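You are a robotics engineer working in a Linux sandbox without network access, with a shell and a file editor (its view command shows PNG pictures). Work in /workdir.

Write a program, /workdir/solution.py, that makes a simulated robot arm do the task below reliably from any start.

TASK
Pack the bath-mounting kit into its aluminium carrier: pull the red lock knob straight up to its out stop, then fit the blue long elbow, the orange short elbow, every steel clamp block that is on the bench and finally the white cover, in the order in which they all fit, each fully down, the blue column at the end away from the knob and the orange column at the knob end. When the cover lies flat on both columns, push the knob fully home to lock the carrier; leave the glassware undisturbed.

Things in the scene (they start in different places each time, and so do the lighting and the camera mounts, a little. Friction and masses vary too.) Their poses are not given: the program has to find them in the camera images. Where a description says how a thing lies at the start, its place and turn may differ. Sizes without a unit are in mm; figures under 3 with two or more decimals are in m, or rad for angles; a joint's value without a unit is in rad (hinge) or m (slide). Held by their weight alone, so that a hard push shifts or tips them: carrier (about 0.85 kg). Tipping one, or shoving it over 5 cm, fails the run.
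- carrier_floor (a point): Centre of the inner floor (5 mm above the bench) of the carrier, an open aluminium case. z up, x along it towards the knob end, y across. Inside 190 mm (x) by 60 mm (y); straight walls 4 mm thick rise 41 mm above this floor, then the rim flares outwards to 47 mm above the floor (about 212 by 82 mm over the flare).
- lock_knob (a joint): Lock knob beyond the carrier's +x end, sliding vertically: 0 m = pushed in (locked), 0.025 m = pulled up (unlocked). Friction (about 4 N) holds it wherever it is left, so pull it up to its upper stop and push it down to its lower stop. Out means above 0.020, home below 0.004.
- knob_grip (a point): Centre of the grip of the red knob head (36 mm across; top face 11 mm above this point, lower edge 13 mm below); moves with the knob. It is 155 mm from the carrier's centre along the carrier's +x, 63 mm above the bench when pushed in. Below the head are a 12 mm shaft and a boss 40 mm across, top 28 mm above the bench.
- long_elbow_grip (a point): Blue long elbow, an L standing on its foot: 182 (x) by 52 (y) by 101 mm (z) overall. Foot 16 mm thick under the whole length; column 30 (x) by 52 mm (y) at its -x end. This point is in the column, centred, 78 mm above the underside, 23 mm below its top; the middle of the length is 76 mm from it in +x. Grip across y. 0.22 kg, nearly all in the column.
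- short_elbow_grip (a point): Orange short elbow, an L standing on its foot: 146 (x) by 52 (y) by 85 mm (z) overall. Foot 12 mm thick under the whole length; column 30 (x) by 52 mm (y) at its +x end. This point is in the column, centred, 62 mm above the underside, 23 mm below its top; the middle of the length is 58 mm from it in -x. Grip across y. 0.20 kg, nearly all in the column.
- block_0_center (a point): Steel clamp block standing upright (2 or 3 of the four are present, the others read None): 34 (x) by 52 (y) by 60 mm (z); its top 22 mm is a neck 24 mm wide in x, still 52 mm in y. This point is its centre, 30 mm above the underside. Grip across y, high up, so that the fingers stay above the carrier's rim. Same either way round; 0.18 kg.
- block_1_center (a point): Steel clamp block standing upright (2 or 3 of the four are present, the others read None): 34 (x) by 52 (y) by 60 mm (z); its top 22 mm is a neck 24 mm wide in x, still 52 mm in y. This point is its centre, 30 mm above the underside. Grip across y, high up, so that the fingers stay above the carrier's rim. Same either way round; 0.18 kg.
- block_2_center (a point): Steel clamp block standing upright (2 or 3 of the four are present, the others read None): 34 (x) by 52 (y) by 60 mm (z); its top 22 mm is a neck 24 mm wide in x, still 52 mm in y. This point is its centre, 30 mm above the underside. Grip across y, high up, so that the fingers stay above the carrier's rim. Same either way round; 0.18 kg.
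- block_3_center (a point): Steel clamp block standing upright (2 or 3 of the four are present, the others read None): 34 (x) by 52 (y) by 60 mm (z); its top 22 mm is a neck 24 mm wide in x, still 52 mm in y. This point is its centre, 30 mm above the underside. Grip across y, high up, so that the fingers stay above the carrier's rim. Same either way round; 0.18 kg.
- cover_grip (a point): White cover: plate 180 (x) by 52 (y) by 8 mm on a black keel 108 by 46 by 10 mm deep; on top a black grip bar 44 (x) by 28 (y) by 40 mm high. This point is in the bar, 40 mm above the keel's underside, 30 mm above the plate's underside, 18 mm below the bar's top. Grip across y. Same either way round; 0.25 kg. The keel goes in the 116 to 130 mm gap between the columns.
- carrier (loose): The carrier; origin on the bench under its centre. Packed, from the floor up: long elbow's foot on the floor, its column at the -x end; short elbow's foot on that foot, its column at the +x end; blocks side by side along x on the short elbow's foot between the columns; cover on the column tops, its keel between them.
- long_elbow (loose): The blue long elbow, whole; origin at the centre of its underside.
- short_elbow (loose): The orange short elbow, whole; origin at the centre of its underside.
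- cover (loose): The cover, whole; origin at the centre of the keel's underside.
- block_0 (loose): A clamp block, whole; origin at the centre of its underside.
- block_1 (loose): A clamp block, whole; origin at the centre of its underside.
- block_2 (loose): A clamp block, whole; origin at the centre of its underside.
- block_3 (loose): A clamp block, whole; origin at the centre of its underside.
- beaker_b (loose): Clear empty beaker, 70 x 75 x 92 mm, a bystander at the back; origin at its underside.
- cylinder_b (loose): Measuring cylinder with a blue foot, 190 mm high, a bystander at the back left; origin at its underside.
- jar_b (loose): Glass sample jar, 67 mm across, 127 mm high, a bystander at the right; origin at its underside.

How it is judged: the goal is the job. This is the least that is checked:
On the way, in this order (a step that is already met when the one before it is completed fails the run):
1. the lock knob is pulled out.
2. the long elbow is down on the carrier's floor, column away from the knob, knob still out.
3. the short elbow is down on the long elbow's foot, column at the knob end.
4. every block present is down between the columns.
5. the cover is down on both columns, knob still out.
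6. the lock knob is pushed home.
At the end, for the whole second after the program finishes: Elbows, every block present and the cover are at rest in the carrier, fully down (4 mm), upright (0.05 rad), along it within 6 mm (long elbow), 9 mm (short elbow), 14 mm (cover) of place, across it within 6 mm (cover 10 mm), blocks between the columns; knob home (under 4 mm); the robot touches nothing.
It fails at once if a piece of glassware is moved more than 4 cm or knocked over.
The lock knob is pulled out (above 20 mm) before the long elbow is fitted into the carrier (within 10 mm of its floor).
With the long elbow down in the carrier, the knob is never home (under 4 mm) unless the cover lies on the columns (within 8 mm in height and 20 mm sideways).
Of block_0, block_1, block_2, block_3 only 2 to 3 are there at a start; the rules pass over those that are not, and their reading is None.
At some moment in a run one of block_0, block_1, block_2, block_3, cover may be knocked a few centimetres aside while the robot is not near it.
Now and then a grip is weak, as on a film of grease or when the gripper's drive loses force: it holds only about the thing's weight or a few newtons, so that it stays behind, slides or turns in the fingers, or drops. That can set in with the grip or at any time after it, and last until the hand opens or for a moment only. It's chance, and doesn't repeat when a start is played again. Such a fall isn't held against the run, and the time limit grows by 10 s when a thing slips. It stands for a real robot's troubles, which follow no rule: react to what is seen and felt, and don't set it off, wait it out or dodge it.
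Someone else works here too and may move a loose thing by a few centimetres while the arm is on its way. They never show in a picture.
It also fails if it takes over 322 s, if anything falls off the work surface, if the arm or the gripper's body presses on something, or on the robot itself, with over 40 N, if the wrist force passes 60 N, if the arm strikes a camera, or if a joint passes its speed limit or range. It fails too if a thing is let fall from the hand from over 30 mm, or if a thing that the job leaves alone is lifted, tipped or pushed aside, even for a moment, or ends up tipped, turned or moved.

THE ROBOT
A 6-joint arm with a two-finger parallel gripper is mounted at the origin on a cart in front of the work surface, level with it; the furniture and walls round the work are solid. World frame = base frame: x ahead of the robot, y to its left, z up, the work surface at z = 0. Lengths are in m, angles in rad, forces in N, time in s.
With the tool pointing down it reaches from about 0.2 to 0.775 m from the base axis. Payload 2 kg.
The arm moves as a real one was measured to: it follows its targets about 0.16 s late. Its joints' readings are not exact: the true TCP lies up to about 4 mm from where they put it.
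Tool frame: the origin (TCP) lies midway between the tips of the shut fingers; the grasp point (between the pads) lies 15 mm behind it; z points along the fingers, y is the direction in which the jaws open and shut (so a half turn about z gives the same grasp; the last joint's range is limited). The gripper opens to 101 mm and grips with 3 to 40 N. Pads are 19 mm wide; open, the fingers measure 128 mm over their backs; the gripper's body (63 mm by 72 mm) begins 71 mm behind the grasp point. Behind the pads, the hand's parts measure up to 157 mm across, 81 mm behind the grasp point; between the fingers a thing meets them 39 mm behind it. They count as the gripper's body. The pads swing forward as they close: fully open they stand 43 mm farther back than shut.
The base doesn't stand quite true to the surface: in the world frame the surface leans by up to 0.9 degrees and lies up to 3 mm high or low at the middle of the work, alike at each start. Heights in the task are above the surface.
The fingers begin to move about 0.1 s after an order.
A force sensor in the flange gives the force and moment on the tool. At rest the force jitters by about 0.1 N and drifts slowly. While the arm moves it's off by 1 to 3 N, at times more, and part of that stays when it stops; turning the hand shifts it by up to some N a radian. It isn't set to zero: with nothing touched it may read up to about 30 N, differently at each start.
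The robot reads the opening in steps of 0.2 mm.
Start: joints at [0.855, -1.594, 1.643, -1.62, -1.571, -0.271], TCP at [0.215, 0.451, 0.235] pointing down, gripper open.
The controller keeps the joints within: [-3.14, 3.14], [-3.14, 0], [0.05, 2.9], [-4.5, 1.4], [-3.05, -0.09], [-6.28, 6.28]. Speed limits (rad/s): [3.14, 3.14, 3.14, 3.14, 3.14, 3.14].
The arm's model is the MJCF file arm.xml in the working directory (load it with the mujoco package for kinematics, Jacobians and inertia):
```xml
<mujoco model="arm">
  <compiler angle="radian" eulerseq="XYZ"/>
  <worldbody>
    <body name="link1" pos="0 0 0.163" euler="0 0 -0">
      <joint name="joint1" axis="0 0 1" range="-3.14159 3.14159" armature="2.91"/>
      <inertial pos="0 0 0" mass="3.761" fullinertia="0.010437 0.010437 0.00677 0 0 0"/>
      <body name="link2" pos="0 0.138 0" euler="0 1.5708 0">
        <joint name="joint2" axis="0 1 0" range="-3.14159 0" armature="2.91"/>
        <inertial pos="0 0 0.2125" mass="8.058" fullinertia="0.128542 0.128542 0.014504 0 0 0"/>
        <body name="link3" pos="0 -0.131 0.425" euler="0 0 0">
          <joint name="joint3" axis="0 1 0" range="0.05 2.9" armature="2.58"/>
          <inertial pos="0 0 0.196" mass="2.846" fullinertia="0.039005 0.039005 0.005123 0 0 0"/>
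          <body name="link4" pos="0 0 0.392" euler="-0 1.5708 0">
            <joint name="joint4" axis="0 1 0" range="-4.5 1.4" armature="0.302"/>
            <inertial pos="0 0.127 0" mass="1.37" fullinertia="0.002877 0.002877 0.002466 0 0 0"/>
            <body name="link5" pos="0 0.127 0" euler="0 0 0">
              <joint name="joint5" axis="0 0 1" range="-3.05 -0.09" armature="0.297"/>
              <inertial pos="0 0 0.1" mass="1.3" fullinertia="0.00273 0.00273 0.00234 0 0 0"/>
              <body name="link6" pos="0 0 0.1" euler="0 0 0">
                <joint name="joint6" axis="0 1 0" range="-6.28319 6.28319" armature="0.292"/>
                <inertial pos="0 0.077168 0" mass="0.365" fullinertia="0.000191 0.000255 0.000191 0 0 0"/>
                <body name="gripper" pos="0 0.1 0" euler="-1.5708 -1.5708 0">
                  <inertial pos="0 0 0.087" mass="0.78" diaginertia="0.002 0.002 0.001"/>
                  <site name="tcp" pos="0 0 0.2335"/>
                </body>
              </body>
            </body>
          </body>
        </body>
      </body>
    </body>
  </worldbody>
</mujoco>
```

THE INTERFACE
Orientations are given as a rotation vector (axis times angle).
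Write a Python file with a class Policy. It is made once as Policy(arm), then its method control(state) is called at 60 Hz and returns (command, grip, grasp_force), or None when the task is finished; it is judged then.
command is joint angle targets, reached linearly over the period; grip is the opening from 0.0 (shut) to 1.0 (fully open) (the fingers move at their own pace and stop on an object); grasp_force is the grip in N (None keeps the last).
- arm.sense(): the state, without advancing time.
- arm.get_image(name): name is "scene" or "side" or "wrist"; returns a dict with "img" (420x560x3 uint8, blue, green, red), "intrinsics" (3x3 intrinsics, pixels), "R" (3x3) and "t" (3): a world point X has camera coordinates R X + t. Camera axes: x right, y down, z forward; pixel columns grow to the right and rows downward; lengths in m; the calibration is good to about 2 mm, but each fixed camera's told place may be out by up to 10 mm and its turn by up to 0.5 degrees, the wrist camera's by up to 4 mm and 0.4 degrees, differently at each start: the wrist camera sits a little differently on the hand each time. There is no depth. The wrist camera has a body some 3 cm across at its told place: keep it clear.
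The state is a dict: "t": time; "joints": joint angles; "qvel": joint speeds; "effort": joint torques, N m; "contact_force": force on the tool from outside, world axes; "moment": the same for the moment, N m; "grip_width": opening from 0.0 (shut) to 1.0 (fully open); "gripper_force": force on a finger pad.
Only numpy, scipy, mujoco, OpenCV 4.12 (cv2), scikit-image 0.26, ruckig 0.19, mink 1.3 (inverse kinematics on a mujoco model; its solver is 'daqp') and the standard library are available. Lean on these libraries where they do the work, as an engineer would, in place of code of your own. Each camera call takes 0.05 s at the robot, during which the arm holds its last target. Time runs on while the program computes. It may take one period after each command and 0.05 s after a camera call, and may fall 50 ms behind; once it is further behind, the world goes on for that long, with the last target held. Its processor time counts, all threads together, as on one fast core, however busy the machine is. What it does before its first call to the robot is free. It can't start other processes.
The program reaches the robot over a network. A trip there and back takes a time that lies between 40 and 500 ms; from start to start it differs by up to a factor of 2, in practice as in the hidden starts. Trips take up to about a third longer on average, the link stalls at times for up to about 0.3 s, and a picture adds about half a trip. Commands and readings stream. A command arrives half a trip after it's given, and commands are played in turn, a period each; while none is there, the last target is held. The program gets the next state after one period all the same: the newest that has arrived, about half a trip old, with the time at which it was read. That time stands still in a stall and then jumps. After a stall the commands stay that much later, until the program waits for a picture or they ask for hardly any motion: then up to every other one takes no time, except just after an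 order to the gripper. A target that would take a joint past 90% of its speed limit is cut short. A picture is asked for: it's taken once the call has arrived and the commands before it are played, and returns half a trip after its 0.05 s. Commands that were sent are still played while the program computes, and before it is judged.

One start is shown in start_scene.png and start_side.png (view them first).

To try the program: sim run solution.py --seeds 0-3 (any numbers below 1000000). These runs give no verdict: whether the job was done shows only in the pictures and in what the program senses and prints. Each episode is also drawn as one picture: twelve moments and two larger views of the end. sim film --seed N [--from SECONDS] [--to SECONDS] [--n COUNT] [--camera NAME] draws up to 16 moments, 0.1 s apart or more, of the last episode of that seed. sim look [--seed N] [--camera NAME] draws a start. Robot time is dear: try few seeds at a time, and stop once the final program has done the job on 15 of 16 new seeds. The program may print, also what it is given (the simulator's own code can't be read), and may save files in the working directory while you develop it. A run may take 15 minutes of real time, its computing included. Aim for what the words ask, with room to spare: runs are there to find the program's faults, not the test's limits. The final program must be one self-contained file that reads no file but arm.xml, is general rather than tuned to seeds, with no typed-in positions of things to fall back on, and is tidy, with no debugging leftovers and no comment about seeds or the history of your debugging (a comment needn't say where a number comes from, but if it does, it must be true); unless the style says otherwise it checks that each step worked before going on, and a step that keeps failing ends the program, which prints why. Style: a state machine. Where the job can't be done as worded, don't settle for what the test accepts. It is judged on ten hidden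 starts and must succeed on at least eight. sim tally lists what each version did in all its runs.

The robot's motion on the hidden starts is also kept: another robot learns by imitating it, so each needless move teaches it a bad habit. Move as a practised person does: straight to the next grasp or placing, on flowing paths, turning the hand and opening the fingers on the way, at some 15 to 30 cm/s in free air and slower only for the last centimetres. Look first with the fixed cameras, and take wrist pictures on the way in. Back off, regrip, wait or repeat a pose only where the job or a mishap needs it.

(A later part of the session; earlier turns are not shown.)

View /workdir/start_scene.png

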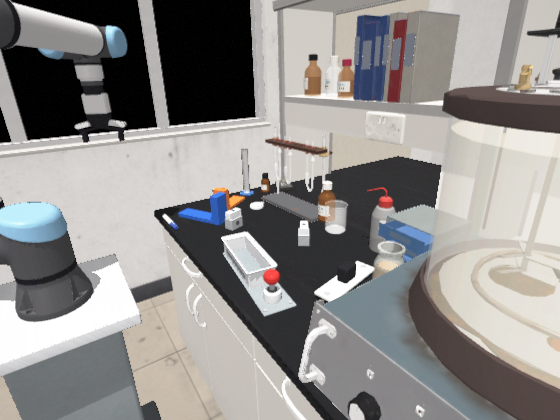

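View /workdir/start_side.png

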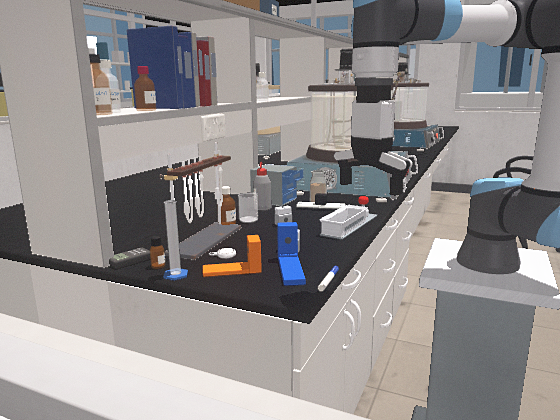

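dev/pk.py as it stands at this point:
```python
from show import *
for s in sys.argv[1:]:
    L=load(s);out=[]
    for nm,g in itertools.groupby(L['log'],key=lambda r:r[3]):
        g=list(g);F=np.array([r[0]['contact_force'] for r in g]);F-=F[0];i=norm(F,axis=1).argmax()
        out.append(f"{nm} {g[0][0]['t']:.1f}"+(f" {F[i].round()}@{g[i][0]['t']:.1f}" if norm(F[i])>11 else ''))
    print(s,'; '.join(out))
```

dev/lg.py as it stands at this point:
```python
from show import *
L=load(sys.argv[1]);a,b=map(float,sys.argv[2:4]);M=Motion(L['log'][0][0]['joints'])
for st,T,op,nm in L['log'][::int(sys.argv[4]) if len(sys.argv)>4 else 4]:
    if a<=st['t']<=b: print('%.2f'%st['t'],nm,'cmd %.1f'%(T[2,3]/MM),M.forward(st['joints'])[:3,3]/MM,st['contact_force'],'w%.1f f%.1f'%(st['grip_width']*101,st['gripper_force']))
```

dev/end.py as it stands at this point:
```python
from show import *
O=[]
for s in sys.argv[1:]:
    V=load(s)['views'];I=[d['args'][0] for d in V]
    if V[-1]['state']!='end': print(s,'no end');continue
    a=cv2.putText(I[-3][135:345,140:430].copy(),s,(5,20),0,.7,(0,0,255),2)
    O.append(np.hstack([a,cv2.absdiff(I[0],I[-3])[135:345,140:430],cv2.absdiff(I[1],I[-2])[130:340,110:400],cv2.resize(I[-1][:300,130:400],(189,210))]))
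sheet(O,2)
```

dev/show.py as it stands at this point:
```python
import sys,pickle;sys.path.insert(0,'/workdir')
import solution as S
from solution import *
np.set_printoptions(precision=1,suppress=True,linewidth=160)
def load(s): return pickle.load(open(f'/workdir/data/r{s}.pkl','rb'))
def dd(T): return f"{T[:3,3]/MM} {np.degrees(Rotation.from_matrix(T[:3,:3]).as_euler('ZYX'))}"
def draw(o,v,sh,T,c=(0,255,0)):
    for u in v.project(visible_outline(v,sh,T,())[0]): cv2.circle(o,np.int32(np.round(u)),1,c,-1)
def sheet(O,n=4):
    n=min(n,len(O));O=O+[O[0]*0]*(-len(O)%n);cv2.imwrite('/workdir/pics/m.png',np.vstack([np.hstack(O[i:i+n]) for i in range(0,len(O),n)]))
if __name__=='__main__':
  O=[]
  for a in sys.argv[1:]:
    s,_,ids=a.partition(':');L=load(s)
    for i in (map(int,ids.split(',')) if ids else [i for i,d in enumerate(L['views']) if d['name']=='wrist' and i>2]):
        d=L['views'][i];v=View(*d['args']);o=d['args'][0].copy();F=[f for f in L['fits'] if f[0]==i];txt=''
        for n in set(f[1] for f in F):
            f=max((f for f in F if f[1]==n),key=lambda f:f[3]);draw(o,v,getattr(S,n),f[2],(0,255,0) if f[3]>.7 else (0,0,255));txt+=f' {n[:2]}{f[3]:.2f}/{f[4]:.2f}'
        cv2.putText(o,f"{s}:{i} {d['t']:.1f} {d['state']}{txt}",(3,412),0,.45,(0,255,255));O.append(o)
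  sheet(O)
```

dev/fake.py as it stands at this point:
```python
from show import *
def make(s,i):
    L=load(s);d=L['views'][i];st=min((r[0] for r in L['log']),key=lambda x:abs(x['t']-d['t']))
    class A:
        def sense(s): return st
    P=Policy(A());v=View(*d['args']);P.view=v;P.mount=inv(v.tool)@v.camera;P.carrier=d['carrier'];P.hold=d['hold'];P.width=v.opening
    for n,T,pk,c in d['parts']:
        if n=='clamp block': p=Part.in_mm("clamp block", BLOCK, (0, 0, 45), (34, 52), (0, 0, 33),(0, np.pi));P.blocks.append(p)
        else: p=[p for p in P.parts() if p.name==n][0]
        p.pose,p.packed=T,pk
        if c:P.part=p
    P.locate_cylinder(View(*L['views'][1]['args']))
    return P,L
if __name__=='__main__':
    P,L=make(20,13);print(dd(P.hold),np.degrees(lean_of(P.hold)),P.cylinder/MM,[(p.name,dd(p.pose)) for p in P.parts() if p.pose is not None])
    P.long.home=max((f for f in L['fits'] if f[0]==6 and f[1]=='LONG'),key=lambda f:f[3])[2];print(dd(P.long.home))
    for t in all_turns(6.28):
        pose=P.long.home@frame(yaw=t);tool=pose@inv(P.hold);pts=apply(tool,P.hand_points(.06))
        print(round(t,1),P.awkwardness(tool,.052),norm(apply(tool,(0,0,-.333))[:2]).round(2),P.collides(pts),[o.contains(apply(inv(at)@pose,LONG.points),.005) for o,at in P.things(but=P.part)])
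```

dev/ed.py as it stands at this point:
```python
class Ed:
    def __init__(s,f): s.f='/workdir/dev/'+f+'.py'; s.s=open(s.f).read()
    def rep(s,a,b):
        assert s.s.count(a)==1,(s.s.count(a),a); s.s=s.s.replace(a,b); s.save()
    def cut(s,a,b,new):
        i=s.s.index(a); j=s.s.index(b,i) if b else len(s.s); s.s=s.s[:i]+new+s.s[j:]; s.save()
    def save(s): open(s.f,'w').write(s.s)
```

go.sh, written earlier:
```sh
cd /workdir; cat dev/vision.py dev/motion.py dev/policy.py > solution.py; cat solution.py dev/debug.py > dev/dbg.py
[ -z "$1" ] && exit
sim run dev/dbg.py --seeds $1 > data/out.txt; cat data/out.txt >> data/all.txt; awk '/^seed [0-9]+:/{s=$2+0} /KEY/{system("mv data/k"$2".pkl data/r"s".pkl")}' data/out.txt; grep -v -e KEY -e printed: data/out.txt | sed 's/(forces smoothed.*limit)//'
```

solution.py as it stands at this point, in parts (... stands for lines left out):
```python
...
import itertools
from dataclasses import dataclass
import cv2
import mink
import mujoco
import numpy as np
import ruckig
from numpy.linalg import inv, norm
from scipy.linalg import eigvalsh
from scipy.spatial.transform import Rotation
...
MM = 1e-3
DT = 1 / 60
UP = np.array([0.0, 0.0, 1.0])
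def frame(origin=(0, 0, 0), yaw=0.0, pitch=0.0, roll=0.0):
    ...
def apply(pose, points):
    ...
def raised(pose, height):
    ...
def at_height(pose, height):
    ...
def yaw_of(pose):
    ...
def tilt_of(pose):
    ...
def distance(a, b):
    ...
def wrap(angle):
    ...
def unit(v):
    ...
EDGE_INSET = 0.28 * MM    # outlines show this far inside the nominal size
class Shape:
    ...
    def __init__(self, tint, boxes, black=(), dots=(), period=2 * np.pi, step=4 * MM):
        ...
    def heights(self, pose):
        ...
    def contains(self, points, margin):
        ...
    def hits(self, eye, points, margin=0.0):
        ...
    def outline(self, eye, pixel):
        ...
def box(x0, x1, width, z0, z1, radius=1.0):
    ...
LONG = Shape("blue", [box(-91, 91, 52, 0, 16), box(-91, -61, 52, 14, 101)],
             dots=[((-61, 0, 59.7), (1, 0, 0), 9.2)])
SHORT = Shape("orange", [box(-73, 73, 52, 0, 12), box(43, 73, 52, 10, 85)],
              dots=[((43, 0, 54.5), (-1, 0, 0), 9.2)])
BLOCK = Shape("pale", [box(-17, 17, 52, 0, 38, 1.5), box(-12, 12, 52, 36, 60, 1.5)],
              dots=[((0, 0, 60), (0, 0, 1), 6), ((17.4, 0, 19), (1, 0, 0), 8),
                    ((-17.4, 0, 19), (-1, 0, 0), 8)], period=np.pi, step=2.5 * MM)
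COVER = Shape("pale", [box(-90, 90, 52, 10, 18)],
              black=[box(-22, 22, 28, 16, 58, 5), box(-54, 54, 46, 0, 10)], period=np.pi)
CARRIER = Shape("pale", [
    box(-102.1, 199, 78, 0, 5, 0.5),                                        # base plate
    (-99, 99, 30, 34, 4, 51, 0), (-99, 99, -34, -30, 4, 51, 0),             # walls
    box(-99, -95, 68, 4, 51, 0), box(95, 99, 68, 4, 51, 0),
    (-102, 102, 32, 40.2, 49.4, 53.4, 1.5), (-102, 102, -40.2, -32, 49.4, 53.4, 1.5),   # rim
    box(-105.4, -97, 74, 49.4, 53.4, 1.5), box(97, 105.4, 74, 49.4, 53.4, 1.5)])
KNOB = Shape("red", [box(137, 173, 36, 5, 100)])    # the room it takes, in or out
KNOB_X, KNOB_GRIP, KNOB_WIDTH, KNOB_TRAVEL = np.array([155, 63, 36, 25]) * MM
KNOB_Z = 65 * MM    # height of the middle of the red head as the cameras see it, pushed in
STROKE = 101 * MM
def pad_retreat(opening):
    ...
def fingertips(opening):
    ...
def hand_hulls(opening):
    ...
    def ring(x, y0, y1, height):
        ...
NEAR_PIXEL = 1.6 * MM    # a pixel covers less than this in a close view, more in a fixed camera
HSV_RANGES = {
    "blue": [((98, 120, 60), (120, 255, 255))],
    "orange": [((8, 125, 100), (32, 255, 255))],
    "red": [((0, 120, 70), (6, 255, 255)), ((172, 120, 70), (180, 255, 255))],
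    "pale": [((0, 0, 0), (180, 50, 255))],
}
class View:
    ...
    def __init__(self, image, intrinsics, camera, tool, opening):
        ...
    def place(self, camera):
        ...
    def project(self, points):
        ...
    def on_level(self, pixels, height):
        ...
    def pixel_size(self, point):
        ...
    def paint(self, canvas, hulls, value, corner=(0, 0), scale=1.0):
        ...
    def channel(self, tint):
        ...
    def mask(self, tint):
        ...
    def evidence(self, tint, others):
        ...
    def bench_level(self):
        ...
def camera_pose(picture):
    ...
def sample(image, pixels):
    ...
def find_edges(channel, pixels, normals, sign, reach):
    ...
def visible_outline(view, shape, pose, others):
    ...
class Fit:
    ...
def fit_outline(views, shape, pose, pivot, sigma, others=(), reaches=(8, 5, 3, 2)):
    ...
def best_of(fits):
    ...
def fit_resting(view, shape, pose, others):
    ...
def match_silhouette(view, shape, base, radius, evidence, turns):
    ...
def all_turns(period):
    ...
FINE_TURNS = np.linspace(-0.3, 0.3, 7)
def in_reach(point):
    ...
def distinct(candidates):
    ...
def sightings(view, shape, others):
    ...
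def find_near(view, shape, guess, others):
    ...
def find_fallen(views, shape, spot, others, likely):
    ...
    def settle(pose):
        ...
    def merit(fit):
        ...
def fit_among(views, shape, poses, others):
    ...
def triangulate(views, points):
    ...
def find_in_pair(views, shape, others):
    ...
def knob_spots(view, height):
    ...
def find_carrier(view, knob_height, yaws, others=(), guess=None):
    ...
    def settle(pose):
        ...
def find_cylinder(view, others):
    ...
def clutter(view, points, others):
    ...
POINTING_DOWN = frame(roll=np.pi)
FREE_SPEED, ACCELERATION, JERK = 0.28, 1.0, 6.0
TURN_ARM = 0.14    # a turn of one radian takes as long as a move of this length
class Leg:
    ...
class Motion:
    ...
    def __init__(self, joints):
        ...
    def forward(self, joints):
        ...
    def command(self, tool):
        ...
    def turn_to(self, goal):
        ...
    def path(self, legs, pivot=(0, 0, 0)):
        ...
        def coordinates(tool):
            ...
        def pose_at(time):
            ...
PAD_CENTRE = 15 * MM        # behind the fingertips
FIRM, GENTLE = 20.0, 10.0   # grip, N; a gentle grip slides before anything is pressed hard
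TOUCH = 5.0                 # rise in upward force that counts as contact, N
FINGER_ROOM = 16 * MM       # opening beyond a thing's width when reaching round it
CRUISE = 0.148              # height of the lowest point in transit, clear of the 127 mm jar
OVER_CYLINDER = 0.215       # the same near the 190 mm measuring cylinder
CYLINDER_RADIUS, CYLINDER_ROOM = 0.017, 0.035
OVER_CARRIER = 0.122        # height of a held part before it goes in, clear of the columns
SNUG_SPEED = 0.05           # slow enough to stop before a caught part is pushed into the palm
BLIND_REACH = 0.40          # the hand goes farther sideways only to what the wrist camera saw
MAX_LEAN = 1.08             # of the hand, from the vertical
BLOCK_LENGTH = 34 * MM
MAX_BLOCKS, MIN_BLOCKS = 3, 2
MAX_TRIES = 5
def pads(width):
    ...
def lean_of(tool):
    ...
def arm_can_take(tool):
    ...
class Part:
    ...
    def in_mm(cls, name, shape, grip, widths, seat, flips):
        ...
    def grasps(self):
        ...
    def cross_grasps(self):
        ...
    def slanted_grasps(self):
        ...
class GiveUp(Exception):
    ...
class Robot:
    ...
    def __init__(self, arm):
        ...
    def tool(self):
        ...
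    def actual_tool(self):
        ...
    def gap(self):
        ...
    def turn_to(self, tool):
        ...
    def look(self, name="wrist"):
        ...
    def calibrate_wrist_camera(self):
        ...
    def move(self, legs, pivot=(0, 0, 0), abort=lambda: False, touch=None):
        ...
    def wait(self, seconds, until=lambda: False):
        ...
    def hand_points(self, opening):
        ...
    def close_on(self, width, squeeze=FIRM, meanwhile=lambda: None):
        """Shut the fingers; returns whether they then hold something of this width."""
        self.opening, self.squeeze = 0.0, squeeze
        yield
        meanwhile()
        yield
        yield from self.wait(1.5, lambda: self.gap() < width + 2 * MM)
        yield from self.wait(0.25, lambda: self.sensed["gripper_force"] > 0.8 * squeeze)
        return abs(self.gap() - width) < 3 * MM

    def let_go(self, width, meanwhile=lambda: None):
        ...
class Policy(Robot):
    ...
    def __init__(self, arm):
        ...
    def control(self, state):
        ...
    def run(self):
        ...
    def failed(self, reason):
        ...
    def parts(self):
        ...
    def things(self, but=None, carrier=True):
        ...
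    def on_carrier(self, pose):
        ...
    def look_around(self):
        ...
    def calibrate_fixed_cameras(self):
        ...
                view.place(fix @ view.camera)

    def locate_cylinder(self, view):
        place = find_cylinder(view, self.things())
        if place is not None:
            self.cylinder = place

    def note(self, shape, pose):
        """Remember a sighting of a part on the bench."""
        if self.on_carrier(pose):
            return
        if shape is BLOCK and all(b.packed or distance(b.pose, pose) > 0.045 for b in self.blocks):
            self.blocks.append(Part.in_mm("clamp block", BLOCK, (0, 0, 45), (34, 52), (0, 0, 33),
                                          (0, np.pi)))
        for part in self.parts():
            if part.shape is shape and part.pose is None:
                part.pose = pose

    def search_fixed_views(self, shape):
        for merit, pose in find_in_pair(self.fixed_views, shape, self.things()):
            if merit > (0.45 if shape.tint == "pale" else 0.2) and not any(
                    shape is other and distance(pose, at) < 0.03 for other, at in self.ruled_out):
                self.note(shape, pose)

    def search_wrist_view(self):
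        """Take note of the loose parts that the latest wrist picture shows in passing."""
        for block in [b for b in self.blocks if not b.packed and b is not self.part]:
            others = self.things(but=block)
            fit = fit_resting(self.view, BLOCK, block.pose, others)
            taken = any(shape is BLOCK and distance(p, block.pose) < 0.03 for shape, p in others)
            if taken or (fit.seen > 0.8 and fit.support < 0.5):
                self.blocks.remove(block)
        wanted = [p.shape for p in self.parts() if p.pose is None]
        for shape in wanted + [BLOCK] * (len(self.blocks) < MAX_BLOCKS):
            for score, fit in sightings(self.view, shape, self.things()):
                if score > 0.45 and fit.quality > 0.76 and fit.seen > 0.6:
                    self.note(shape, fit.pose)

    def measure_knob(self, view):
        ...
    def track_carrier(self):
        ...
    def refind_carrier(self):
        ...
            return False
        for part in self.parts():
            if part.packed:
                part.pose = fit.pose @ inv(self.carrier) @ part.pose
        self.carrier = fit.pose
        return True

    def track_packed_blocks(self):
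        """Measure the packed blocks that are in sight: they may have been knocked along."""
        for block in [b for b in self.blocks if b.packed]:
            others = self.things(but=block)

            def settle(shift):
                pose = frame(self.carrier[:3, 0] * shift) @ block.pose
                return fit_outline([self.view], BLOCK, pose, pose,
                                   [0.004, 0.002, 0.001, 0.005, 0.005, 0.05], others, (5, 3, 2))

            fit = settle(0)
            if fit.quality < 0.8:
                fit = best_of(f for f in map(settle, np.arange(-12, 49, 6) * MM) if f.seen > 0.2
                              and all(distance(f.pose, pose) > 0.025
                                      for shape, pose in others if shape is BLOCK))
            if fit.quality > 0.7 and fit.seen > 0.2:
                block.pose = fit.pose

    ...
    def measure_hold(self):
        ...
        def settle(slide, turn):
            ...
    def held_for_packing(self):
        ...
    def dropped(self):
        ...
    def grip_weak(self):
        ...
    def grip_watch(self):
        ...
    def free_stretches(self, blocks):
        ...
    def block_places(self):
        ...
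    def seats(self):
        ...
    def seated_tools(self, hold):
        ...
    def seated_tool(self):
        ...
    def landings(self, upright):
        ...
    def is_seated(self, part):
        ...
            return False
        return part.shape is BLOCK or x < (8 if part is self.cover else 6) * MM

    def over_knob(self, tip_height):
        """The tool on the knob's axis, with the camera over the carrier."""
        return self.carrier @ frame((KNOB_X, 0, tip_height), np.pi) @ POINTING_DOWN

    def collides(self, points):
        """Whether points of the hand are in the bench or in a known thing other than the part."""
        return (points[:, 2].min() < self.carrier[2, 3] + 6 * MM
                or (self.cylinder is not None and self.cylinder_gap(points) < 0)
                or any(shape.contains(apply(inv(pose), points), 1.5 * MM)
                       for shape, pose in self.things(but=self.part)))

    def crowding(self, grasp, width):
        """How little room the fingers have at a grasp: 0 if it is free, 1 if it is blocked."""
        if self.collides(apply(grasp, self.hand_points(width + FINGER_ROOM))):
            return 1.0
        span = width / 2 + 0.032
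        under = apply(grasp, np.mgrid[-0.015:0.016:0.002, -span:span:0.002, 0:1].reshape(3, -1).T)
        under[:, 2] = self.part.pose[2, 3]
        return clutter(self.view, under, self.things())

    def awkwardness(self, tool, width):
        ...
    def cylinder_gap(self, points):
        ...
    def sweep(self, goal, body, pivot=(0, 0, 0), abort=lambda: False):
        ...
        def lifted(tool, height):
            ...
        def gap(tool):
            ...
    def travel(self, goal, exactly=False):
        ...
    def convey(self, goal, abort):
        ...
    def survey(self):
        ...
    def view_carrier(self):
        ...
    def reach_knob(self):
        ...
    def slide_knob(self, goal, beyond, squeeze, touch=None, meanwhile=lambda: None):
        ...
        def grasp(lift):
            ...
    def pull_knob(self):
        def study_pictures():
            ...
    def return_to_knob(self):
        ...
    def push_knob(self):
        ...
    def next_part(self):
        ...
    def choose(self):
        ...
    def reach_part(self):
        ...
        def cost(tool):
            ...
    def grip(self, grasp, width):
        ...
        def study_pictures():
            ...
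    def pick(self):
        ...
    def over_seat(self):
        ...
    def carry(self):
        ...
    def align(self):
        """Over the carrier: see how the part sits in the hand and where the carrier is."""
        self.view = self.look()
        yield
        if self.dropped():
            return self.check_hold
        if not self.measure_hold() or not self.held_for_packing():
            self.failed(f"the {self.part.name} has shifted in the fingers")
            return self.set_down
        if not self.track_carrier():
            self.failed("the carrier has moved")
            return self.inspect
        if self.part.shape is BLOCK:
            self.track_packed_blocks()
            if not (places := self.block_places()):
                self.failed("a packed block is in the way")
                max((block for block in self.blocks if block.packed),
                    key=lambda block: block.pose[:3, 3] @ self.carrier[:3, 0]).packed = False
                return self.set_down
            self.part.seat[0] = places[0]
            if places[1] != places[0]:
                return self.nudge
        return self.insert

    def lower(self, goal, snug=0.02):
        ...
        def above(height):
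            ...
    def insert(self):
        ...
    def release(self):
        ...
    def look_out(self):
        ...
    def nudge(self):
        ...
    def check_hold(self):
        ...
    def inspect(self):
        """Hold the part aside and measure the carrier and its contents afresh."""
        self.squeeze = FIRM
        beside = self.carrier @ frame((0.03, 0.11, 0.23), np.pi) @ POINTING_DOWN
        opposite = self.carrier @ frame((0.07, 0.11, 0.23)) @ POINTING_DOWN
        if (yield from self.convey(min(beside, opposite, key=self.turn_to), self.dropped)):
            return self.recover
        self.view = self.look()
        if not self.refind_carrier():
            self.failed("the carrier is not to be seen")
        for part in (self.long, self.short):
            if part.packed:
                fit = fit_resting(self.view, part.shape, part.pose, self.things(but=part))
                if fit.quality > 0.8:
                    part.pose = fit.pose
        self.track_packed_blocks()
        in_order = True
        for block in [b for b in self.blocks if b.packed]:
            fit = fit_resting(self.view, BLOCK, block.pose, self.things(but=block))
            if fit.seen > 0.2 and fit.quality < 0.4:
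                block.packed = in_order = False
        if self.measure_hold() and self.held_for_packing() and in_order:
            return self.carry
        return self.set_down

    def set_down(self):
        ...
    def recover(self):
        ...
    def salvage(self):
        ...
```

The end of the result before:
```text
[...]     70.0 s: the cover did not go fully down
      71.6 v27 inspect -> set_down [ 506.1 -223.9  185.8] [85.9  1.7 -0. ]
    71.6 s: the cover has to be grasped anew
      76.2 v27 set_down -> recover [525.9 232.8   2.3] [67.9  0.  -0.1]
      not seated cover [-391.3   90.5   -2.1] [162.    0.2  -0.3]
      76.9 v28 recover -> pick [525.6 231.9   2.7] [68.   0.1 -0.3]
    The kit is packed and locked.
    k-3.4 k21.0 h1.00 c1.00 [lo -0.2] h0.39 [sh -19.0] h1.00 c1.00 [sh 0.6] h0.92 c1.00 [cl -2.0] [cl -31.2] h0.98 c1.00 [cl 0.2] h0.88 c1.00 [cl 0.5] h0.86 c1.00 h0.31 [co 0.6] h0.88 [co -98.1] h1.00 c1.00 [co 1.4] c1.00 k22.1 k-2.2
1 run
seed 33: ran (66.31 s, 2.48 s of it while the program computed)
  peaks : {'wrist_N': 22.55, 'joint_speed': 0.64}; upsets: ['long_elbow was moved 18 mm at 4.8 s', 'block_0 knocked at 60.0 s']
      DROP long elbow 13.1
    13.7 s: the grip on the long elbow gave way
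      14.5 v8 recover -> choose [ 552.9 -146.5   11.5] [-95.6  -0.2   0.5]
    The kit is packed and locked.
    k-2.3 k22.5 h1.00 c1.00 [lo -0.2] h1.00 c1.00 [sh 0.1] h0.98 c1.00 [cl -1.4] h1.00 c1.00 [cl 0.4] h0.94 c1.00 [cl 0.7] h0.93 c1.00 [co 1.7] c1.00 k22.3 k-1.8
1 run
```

```bash
cd /workdir; python dev/pk.py 32; python dev/lg.py 32 42.4 44.3 6; python dev/end.py 27 29 31 32 33 18 19 28; cp pics/m.png pics/m2.png; python dev/show.py 32:14,16,17,18; python - <<'E'
import sys;sys.path.insert(0,'dev')
from fake import *
for i in (14,16):print([(n[:2],(P[:2,3]/MM).astype(int).tolist(),pk,c) for n,P,pk,c in load(32)['views'][i]['parts'] if P is not None])
for s in (27,29,31,33,40,24):
  for i,d in enumerate(load(s)['views']):
    if d['state']=='align' and d['part']=='clamp block':
        P,L=make(s,i);P.part.pose=P.view.tool@P.hold;r=[]
        for e in (P.long,P.short):
            f=fit_outline([P.view],e.shape,e.pose,e.pose@frame(e.grip),[.003,.003,.0005,.002,.002,.02],P.things(but=e),(6,4,2));r.append(f'{((inv(e.pose)@f.pose)[:3,3]/MM)} {f.quality:.2f} {f.votes:.0f}')
        print(s,i,r)
E
```

View /workdir/pics/m.png

View /workdir/pics/m2.png

```text
32 survey 0.0; reach_knob 0.7; pull_knob 3.5 [-4.  4. 10.]@5.9; choose 7.3; reach_part 7.6; pick 10.7; carry 12.3; align 15.2; insert 15.4; release 17.6; choose 17.9; reach_part 17.9; pick 19.4; carry 21.1 [  5.  -5. -19.]@21.5; check_hold 21.5; recover 21.7; pick 22.4; carry 23.6; align 26.3; insert 26.5; release 28.6 [-3.  2. 12.]@28.7; choose 29.0; reach_part 30.0; pick 31.8; carry 33.3 [  4.  -3. -24.]@33.8; align 35.2; insert 35.4; release 37.9 [  1.  -3. -12.]@38.1; choose 38.1; reach_part 38.2; pick 40.0; set_down 43.2; recover 44.1; reach_part 44.7; pick 46.3; carry 47.9; align 49.9; insert 50.1; release 52.4 [-2.  2. 13.]@52.6; choose 52.7; reach_part 53.5; pick 55.6; carry 57.1; align 59.6; insert 59.8; release 62.1 [-3.  2. 13.]@62.3; choose 62.5; reach_part 62.5; pick 64.9; carry 66.8 [  2.   2.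 -15.]@67.3; align 69.3; insert 69.5 [-2.  2. 12.]@69.7; inspect 69.8 [  4.  -3. -17.]@70.6; set_down 71.4; recover 76.2 [-6. -0. 14.]@76.3; pick 76.7; carry 77.9; align 80.4; insert 80.6 [-1.  3. 11.]@81.6; release 81.7 [  3.  -4. -14.]@81.9; return_to_knob 81.9; push_knob 84.1 [-7.  6. 26.]@86.8
42.48 pick cmd 22.1 [693.4 -78.9  71.4] [2.2 2.7 3.9] w41.9 f0.0
42.58 pick cmd 17.7 [693.4 -78.9  61.4] [1.8 2.8 3.6] w41.9 f0.0
42.67 pick cmd 17.3 [693.4 -78.9  51.4] [2.3 2.9 3.7] w41.9 f0.0
42.84 pick cmd 17.3 [693.4 -78.9  34.7] [1.8 2.9 3.9] w41.9 f0.0
42.95 pick cmd 17.3 [693.3 -78.9  24.9] [1.8 2.8 3.6] w41.9 f0.0
43.05 pick cmd 17.3 [693.2 -78.9  19.8] [1.7 2.6 4. ] w41.9 f0.0
43.15 pick cmd 17.3 [693.2 -78.9  18. ] [ 1.3  2.6 10.6] w33.9 f5.2
43.38 set_down cmd 18.3 [693.6 -78.9  17.7] [2.3 2.6 5.2] w33.7 f14.0
43.48 set_down cmd 25.3 [693.6 -78.9  17.6] [2.5 2.7 5.3] w33.7 f12.9
43.58 set_down cmd 41.9 [693.3 -78.9  17.8] [1.5 2.8 2.3] w33.7 f12.6
43.68 set_down cmd 66.9 [693.1 -78.8  21. ] [1.6 2.5 1.7] w33.7 f11.2
43.78 set_down cmd 94.8 [693.  -78.8  31.4] [0.9 2.6 0.9] w33.5 f12.1
43.88 set_down cmd 120.7 [693.3 -78.9  47.8] [1.2 2.7 3.6] w26.6 f1.8
43.98 set_down cmd 132.8 [693.5 -79.   73.2] [1.1 3.3 2.3] w17.4 f0.0
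44.08 recover cmd 133.9 [693.9 -79.1  99.5] [2.3 2.3 3.5] w0.4 f0.0
44.18 recover cmd 133.9 [694.  -79.1 120.2] [1.6 2.9 5.2] w-0.0 f0.0
44.28 recover cmd 133.9 [693.8 -79.  130. ] [1.7 2.7 4.3] w-0.0 f0.0
[('lo', [406, -152], True, False), ('sh', [404, -171], True, False), ('co', [567, 214], False, False), ('cl', [693, -81], False, False), ('cl', [568, -7], False, True), ('cl', [721, -133], False, False), ('cl', [640, 132], False, False)]
[('lo', [406, -152], True, False), ('sh', [404, -171], True, False), ('co', [567, 214], False, False), ('cl', [693, -81], False, True), ('cl', [408, -113], True, False), ('cl', [721, -133], False, False)]
27 11 ['[-0.6  0.2 -0. ] 0.85 40', '[0.6 1.5 0. ] 1.00 19']
27 20 ['[-2.2  0.1 -0. ] 0.84 36', '[ 1.1 -0.3  0. ] 0.74 6']
27 22 ['[-2.7 -0.3 -0. ] 1.00 43', '[-4.9 -0.  -0.1] 1.00 20']
27 24 ['[-2.5 -0.  -0. ] 1.00 51', '[-0.   1.5  0. ] 1.00 12']
27 29 ['[0.2 0.4 0. ] 0.41 -8', '[-0.5 -0.3  0. ] 1.00 24']
29 11 ['[-0.2 -0.5 -0. ] 0.84 40', '[-0.3 -0.3 -0. ] 1.00 20']
29 16 ['[-0.  -1.5 -0. ] 0.07 -102', '[ 0.  -3.1  0. ] 0.38 -4']
31 17 ['[ 0.9  4.  -0. ] 0.89 40', '[0.6 1.4 0. ] 1.00 21']
31 20 ['[-0.1  4.1 -0. ] 1.00 27', '[-0.1  1.3  0. ] 1.00 19']
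31 22 ['[ 0.5  3.8 -0. ] 0.97 46', '[ 0.   1.3 -0. ] 1.00 14']
33 12 ['[-0.9 -0.6 -0. ] 0.83 32', '[ 0.3 -0.3  0. ] 1.00 22']
33 14 ['[-1.4 -0.2 -0. ] 1.00 27', '[0.1 0.  0. ] 1.00 18']
33 18 ['[-1.  -0.6 -0. ] 0.92 44', '[ 0.  0. -0.] 0.00 0']
40 11 ['[0. 0. 0.] 0.00 0', '[ 0.1  1.3 -0. ] 0.95 100']
40 13 ['[ 1.3 -0.5  0. ] 0.90 68', '[0.7 0.2 0. ] 1.00 17']
24 11 ['[ 0.  0. -0.] 0.00 0', '[1.2 1.3 0. ] 0.86 92']
24 13 ['[-0.7  0.9 -0. ] 1.00 33', '[0.  0.6 0. ] 1.00 19']
24 15 ['[-0.4  0.2 -0. ] 0.81 30', '[-0. -0. -0.] 0.00 0']
```

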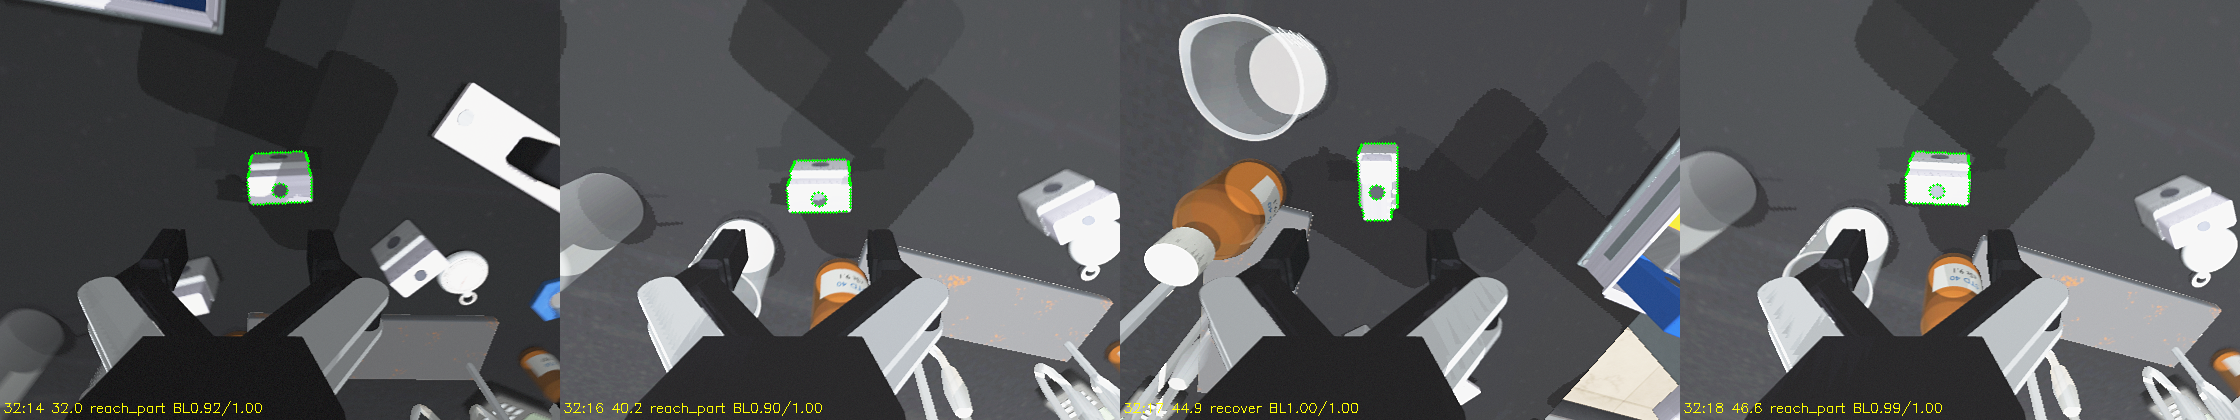

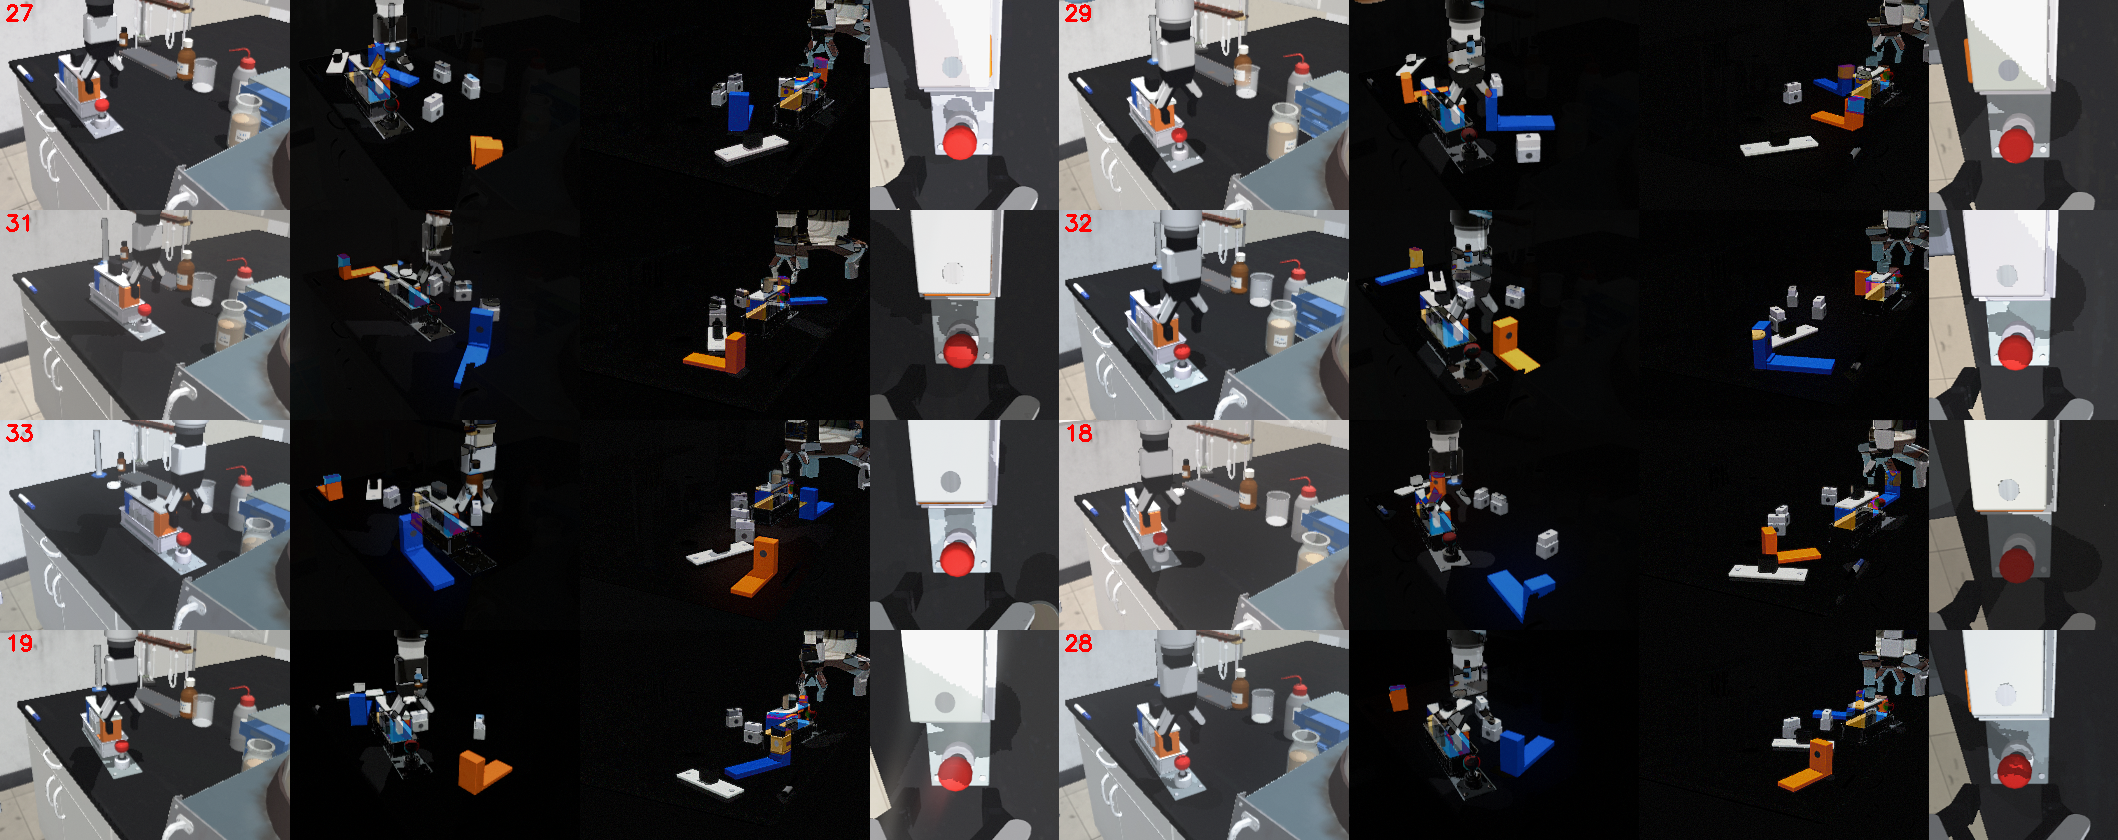

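```bash
cd /workdir/dev; python - <<'E'
from ed import Ed
p=Ed('policy')
p.rep('''        self.opening, self.squeeze = 0.0, squeeze
''','''        for _ in range(round((ARRIVAL_TIME - (self.opening - width) / FINGER_SPEED) / DT)):
            yield
        self.opening, self.squeeze = 0.0, squeeze
''')
p.rep('''"""Shut the fingers; returns whether they then hold something of this width."""''','''"""Shut the fingers, timed to touch as the lagging arm arrives. Returns whether they
        then hold something of this width."""''')
p.rep("CRUISE = ","FINGER_SPEED = 0.13\nARRIVAL_TIME = 0.2          # by which the arm comes to rest later than the fingers start\nCRUISE = ")
p.cut("    def note(self","    def search_fixed_views",'''    def note(self, shape, pose, close_up):
        """Remember a sighting of a part on the bench."""
        if self.on_carrier(pose):
            return
        if shape is BLOCK and len(self.blocks) < MAX_BLOCKS and all(
                block.packed or distance(block.pose, pose) > 0.045 for block in self.blocks):
            self.blocks.append(Part.in_mm("clamp block", BLOCK, (0, 0, 45), (34, 52), (0, 0, 33),
                                          (0, np.pi)))
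        for part in self.parts():
            if part.shape is shape and part.pose is None:
                part.pose, part.home = pose, pose if close_up else None

''')
p.rep("self.note(shape, pose)","self.note(shape, pose, close_up=False)")
p.rep("self.note(shape, fit.pose)","self.note(shape, fit.pose, close_up=True)")
p.rep('''            if taken or (fit.seen > 0.8 and fit.support < 0.5):
                self.blocks.remove(block)
''','''            in_view = fit.seen > 0.8
            if in_view and fit.quality < 0.76:
                fit = find_near(self.view, BLOCK, block.pose, others)
            if fit.seen > 0.6 and fit.quality > 0.76 and not self.on_carrier(fit.pose):
                block.pose = block.home = fit.pose
            elif taken or (in_view and fit.quality < 0.55):
                self.blocks.remove(block)
''')
p.cut("    def collides(self","    def crowding",'''    def collides(self, points):
        """Whether points of the hand are in the bench or in a known thing other than the part.
        Blocks count only once the wrist camera has confirmed them."""
        doubtful = [block.pose for block in self.blocks if block.home is None]
        return (points[:, 2].min() < self.carrier[2, 3] + 6 * MM
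                or (self.cylinder is not None and self.cylinder_gap(points) < 0)
                or any(shape.contains(apply(inv(pose), points), 1.5 * MM)
                       for shape, pose in self.things(but=self.part)
                       if not any(pose is other for other in doubtful)))

''')
p.rep('''    def track_packed_blocks(self):
        """Measure the packed blocks that are in sight: they may have been knocked along."""
''','''    def track_contents(self):
        """Measure the packed parts that are in sight: they may have been knocked along."""
        for elbow in [e for e in (self.long, self.short) if e.packed]:
            fit = fit_outline([self.view], elbow.shape, elbow.pose, elbow.pose @ frame(elbow.grip),
                              [0.003, 0.003, 0.0005, 0.002, 0.002, 0.02], self.things(but=elbow))
            if fit.quality > 0.8 and fit.votes > 15:
                elbow.pose = fit.pose
''')
p.cut("        for part in (self.long, self.short):\n            if part.packed:","        self.track_packed_blocks()\n        in_order","")
p.s=p.s.replace("track_packed_blocks","track_contents");p.save()
E
bash go.sh; cd ..; cat > dev/t14.py <<'E'
from fake import *
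import glob
from multiprocessing import Pool
def one(s):
    L=load(s);V=L['views']
    if V[-1]['state'] not in('end','push_knob'): return ''
    B=[]
    for i,d in enumerate(V):
        if d['state']=='reach_part' and d['part']=='clamp block':
            g=[P for n,P,pk,c in d['parts'] if c][0];F=[f for f in L['fits'] if f[0]==i and f[1]=='BLOCK' and distance(f[2],g)<.06];B.append(max(F,key=lambda f:f[3])[2])
    P,_=make(s,6);P.blocks=[];P.fixed_views=[View(*V[i]['args']) for i in(0,1)];P.calibrate_fixed_cameras()
    r=find_in_pair(P.fixed_views,BLOCK,P.things())
    return f"{s} true {[round(float(max([m for m,T in r if distance(T,b)<.06],default=0)),2) for b in B]} other {[(round(float(m),2),(T[:2,3]/MM).astype(int).tolist()) for m,T in r if all(distance(T,b)>=.06 for b in B)]}"
print('\n'.join(x for x in Pool(4).map(one,sorted(int(f[6:-4]) for f in glob.glob('data/r[0-9]*.pkl'))) if x))
E
OMP_NUM_THREADS=1 python dev/t14.py
```

```text
6 true [1.2, 1.2, 1.17] other []
7 true [1.42, 1.08] other []
9 true [0.6, 1.49, 1.38] other []
12 true [1.32, 1.29] other []
13 true [1.1, 1.14, 1.53] other []
14 true [1.17, 1.12, 1.63] other []
15 true [1.3, 1.68] other [(0.18, [707, -75])]
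16 true [1.18, 0.92] other []
17 true [1.37, 1.72] other []
18 true [0.98, 0.89, 1.78] other []
19 true [1.47, 1.47, 1.35] other []
20 true [] other [(1.21, [615, -32]), (1.2, [627, -133]), (0.96, [577, 114])]
21 true [] other [(1.48, [581, 27]), (1.34, [671, -155]), (0.55, [626, 107])]
23 true [1.61, 1.43] other []
24 true [0.87, 1.15, 0.93] other [(0.18, [684, -17])]
25 true [1.66] other [(1.16, [675, 41]), (1.01, [713, -78])]
26 true [1.68, 1.7] other []
27 true [1.65, 1.13, 1.29] other []
28 true [1.47, 0.0, 0.93] other []
29 true [1.21, 1.62] other []
30 true [0.55, 0.42] other []
31 true [0.93, 0.67, 0.79] other [(0.17, [558, 214])]
32 true [1.44, 1.46, 1.46, 0.67] other [(0.77, [721, -133]), (0.25, [548, 172])]
33 true [1.17, 0.69, 0.97] other [(0.16, [532, 205])]
40 true [0.83, 0.23] other []
46 true [0.94, 0.99] other [(0.15, [771, 6])]
```

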